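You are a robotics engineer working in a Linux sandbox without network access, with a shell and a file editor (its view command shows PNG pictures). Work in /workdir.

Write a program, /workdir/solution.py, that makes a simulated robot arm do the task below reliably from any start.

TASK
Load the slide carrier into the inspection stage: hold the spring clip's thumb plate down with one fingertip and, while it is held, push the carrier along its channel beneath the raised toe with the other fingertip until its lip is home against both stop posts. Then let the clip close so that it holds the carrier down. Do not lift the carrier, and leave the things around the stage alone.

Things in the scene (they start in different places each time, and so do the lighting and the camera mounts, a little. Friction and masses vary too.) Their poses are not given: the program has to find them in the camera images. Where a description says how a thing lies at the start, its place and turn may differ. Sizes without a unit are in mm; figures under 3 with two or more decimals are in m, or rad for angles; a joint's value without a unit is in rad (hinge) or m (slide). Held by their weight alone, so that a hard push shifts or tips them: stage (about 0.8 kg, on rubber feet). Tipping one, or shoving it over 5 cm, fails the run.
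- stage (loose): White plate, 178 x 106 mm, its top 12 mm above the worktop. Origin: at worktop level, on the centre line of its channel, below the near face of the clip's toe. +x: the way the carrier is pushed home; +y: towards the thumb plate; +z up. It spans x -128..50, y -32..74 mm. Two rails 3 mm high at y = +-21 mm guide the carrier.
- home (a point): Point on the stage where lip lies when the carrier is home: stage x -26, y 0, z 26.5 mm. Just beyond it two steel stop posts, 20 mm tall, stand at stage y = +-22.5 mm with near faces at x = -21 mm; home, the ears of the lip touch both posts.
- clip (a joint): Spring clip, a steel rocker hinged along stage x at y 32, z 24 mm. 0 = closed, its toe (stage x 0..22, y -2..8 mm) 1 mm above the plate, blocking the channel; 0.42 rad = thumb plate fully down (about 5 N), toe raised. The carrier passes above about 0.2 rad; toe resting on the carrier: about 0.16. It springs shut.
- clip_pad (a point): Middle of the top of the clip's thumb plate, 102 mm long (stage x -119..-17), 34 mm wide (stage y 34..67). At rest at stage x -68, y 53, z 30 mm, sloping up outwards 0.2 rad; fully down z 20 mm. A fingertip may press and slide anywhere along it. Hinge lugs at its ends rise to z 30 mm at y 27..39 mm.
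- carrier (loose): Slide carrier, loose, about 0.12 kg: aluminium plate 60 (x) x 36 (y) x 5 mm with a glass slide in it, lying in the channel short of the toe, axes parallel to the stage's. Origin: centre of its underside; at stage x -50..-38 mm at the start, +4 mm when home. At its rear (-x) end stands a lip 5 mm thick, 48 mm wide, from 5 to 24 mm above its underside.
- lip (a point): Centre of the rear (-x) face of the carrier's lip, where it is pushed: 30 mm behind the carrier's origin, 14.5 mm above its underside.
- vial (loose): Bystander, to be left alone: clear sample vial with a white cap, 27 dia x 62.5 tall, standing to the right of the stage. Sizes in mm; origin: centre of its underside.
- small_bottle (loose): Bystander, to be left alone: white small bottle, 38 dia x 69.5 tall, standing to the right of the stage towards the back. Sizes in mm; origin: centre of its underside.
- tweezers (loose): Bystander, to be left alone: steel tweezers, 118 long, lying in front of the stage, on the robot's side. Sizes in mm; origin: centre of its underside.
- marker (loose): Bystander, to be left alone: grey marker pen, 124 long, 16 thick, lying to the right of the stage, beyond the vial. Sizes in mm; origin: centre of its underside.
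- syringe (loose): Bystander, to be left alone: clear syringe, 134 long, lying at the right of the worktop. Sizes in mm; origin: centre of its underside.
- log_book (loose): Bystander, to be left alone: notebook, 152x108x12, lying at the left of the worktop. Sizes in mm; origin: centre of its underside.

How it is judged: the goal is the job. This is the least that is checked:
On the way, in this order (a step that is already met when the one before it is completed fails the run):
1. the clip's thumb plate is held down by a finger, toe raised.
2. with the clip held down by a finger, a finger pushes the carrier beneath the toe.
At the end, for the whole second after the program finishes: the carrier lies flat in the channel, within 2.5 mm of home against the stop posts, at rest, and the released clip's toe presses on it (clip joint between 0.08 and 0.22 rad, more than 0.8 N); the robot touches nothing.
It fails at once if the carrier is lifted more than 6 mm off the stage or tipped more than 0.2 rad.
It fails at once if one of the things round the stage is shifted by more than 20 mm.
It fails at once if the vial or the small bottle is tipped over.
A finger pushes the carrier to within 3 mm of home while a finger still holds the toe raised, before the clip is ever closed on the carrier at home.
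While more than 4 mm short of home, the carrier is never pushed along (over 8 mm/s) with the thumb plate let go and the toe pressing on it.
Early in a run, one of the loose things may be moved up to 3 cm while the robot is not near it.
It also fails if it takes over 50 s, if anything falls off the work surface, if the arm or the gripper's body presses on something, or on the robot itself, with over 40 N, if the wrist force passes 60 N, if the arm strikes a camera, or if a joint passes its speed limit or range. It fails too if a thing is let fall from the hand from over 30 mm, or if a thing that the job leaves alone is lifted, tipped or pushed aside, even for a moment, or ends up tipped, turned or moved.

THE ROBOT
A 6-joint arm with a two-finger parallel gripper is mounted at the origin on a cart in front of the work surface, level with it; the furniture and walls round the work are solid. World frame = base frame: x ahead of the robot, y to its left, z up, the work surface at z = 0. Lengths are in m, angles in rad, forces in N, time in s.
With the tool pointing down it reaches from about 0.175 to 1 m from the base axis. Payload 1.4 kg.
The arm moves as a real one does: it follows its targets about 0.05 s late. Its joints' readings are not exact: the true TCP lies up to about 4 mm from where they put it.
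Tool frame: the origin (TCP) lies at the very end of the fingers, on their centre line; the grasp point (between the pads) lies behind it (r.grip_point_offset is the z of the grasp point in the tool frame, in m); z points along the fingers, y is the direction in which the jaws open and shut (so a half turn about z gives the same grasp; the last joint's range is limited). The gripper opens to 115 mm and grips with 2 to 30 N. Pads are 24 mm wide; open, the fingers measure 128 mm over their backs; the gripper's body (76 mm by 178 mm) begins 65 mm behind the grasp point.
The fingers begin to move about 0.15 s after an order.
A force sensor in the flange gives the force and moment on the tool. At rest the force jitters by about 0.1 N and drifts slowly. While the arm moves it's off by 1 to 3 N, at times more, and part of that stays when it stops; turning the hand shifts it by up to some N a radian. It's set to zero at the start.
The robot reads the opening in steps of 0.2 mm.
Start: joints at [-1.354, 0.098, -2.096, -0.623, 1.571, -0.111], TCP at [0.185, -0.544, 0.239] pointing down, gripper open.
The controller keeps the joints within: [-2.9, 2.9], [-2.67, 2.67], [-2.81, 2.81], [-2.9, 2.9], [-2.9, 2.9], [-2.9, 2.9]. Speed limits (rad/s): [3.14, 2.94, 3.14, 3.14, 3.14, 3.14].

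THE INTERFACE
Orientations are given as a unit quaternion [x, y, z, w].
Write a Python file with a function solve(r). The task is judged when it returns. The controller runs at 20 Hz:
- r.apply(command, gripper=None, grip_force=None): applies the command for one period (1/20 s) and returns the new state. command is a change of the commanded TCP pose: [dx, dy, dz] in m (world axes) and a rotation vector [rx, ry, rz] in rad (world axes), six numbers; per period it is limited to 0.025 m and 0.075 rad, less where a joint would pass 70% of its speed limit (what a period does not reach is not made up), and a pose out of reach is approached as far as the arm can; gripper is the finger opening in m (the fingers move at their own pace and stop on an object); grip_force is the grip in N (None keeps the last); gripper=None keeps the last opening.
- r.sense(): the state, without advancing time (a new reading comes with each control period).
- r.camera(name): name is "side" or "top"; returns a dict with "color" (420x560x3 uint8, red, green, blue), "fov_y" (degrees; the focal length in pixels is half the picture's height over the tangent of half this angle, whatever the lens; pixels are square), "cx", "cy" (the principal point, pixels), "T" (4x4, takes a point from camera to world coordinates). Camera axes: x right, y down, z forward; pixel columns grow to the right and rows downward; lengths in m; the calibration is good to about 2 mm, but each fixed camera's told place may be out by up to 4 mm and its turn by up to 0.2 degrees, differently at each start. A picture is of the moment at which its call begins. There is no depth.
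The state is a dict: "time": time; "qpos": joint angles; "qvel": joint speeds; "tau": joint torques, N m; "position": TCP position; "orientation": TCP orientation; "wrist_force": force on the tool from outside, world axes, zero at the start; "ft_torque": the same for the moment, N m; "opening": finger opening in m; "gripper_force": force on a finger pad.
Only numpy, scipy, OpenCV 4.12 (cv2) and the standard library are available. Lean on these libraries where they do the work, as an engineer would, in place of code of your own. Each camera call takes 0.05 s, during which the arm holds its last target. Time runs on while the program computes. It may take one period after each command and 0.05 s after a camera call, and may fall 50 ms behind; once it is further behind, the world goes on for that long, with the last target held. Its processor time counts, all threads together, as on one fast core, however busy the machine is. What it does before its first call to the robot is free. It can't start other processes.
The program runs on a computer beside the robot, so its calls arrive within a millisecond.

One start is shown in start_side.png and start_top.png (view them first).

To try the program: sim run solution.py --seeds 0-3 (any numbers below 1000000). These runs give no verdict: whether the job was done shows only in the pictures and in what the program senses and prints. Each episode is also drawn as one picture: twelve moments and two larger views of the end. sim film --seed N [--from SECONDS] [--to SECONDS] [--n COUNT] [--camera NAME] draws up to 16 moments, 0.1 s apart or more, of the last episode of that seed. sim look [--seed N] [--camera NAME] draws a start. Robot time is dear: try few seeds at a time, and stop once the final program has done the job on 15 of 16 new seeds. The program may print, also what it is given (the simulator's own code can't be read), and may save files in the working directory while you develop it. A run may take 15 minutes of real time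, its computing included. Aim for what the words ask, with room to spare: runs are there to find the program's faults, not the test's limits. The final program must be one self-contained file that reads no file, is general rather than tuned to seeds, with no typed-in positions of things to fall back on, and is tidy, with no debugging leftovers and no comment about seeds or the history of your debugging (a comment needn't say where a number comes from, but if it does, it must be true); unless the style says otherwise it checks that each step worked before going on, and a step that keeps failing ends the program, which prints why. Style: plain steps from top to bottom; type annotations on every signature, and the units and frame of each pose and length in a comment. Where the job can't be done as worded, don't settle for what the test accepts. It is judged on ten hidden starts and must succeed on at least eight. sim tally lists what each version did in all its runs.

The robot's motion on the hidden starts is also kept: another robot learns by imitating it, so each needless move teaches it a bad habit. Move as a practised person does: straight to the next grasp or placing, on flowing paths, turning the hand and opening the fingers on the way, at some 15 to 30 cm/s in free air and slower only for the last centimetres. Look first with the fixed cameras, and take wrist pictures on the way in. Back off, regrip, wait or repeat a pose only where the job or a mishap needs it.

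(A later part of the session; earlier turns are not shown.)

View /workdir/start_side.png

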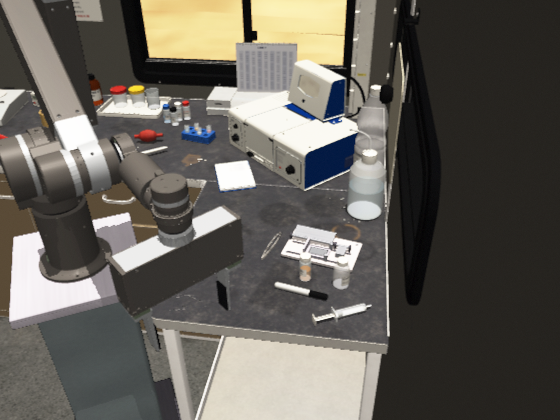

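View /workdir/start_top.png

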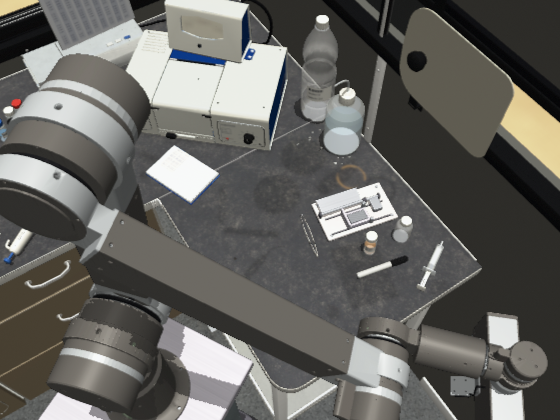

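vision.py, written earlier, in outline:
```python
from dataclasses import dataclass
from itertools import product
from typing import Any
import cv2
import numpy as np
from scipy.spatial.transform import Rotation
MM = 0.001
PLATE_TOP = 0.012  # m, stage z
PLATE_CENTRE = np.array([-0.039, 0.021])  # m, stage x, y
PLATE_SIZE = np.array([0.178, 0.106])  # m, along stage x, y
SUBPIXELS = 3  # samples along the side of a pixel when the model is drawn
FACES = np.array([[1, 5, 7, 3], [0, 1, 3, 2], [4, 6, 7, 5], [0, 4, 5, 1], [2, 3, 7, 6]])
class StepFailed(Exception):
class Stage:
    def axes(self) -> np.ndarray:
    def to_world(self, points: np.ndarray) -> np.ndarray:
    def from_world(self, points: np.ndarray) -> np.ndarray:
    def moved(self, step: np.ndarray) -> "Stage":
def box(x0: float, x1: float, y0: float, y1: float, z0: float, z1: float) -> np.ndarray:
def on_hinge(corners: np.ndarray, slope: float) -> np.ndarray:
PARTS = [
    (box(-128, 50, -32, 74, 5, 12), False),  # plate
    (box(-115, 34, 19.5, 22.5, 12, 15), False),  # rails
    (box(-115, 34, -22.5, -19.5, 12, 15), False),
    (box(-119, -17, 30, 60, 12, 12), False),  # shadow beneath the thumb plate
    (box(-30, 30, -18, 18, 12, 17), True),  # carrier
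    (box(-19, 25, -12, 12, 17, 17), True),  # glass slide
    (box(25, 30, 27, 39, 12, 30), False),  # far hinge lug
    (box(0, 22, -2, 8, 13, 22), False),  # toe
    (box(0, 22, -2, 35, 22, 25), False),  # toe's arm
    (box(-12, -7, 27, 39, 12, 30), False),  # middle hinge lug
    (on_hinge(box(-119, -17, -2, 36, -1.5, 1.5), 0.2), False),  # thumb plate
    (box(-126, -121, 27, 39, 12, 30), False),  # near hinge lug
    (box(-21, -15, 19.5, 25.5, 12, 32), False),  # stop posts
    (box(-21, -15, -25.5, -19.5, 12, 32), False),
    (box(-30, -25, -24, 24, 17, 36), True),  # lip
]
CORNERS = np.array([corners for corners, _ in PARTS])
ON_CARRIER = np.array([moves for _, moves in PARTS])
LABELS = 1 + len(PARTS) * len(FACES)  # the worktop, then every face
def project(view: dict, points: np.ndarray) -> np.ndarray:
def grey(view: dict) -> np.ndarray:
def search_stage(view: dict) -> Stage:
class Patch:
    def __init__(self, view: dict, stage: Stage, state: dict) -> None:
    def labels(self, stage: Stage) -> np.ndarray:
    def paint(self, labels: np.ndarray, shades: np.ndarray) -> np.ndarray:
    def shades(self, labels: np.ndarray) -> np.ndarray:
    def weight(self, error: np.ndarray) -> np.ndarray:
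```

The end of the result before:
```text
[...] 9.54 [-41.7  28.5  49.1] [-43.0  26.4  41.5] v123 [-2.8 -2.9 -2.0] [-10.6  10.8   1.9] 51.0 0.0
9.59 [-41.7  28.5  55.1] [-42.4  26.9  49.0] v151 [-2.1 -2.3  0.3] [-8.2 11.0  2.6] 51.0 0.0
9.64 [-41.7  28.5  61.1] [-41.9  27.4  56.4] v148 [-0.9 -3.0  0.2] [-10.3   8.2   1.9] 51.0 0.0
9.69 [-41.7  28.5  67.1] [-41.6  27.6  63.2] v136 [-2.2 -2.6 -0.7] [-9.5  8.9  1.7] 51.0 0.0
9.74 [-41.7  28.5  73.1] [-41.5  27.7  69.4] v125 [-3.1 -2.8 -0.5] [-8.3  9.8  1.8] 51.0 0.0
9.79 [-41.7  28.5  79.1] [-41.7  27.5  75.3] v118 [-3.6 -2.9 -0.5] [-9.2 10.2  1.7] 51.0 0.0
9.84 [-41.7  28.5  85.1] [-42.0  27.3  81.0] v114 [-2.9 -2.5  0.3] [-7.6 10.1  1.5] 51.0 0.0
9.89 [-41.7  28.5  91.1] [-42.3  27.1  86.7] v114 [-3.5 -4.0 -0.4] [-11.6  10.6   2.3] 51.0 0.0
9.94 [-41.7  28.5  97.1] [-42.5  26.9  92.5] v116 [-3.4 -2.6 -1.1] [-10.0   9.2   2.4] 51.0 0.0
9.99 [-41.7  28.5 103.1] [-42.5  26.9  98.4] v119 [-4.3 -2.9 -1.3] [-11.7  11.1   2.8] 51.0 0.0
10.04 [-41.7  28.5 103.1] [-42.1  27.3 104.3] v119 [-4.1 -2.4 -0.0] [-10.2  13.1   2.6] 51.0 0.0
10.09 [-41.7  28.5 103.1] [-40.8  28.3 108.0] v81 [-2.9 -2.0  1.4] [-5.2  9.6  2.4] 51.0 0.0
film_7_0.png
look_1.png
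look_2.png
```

View /workdir/pics/film_7_0.png

```bash
cd /workdir; cat > pv.py <<'E'
import sys,pickle
from vision import *
d=pickle.load(open(sys.argv[1],'rb'));st=Stage(*d['notes']['stage']);ims=[]
for n,v,s in d['pics']:
    c=project(v,st.to_world(np.array([-.04,.02,.03])))
    ims.append(cv2.resize(cv2.getRectSubPix(v['color'],(130,110),tuple(np.round(c)+.5))[...,::-1],None,fx=3.7,fy=3.7,interpolation=cv2.INTER_CUBIC))
while len(ims)%4:ims.append(ims[0]*0)
cv2.imwrite('z.png',np.vstack([np.hstack(ims[i:i+4]) for i in range(0,len(ims),4)]))
E
python3 pv.py runs/10711212.pkl
```

View /workdir/z.png

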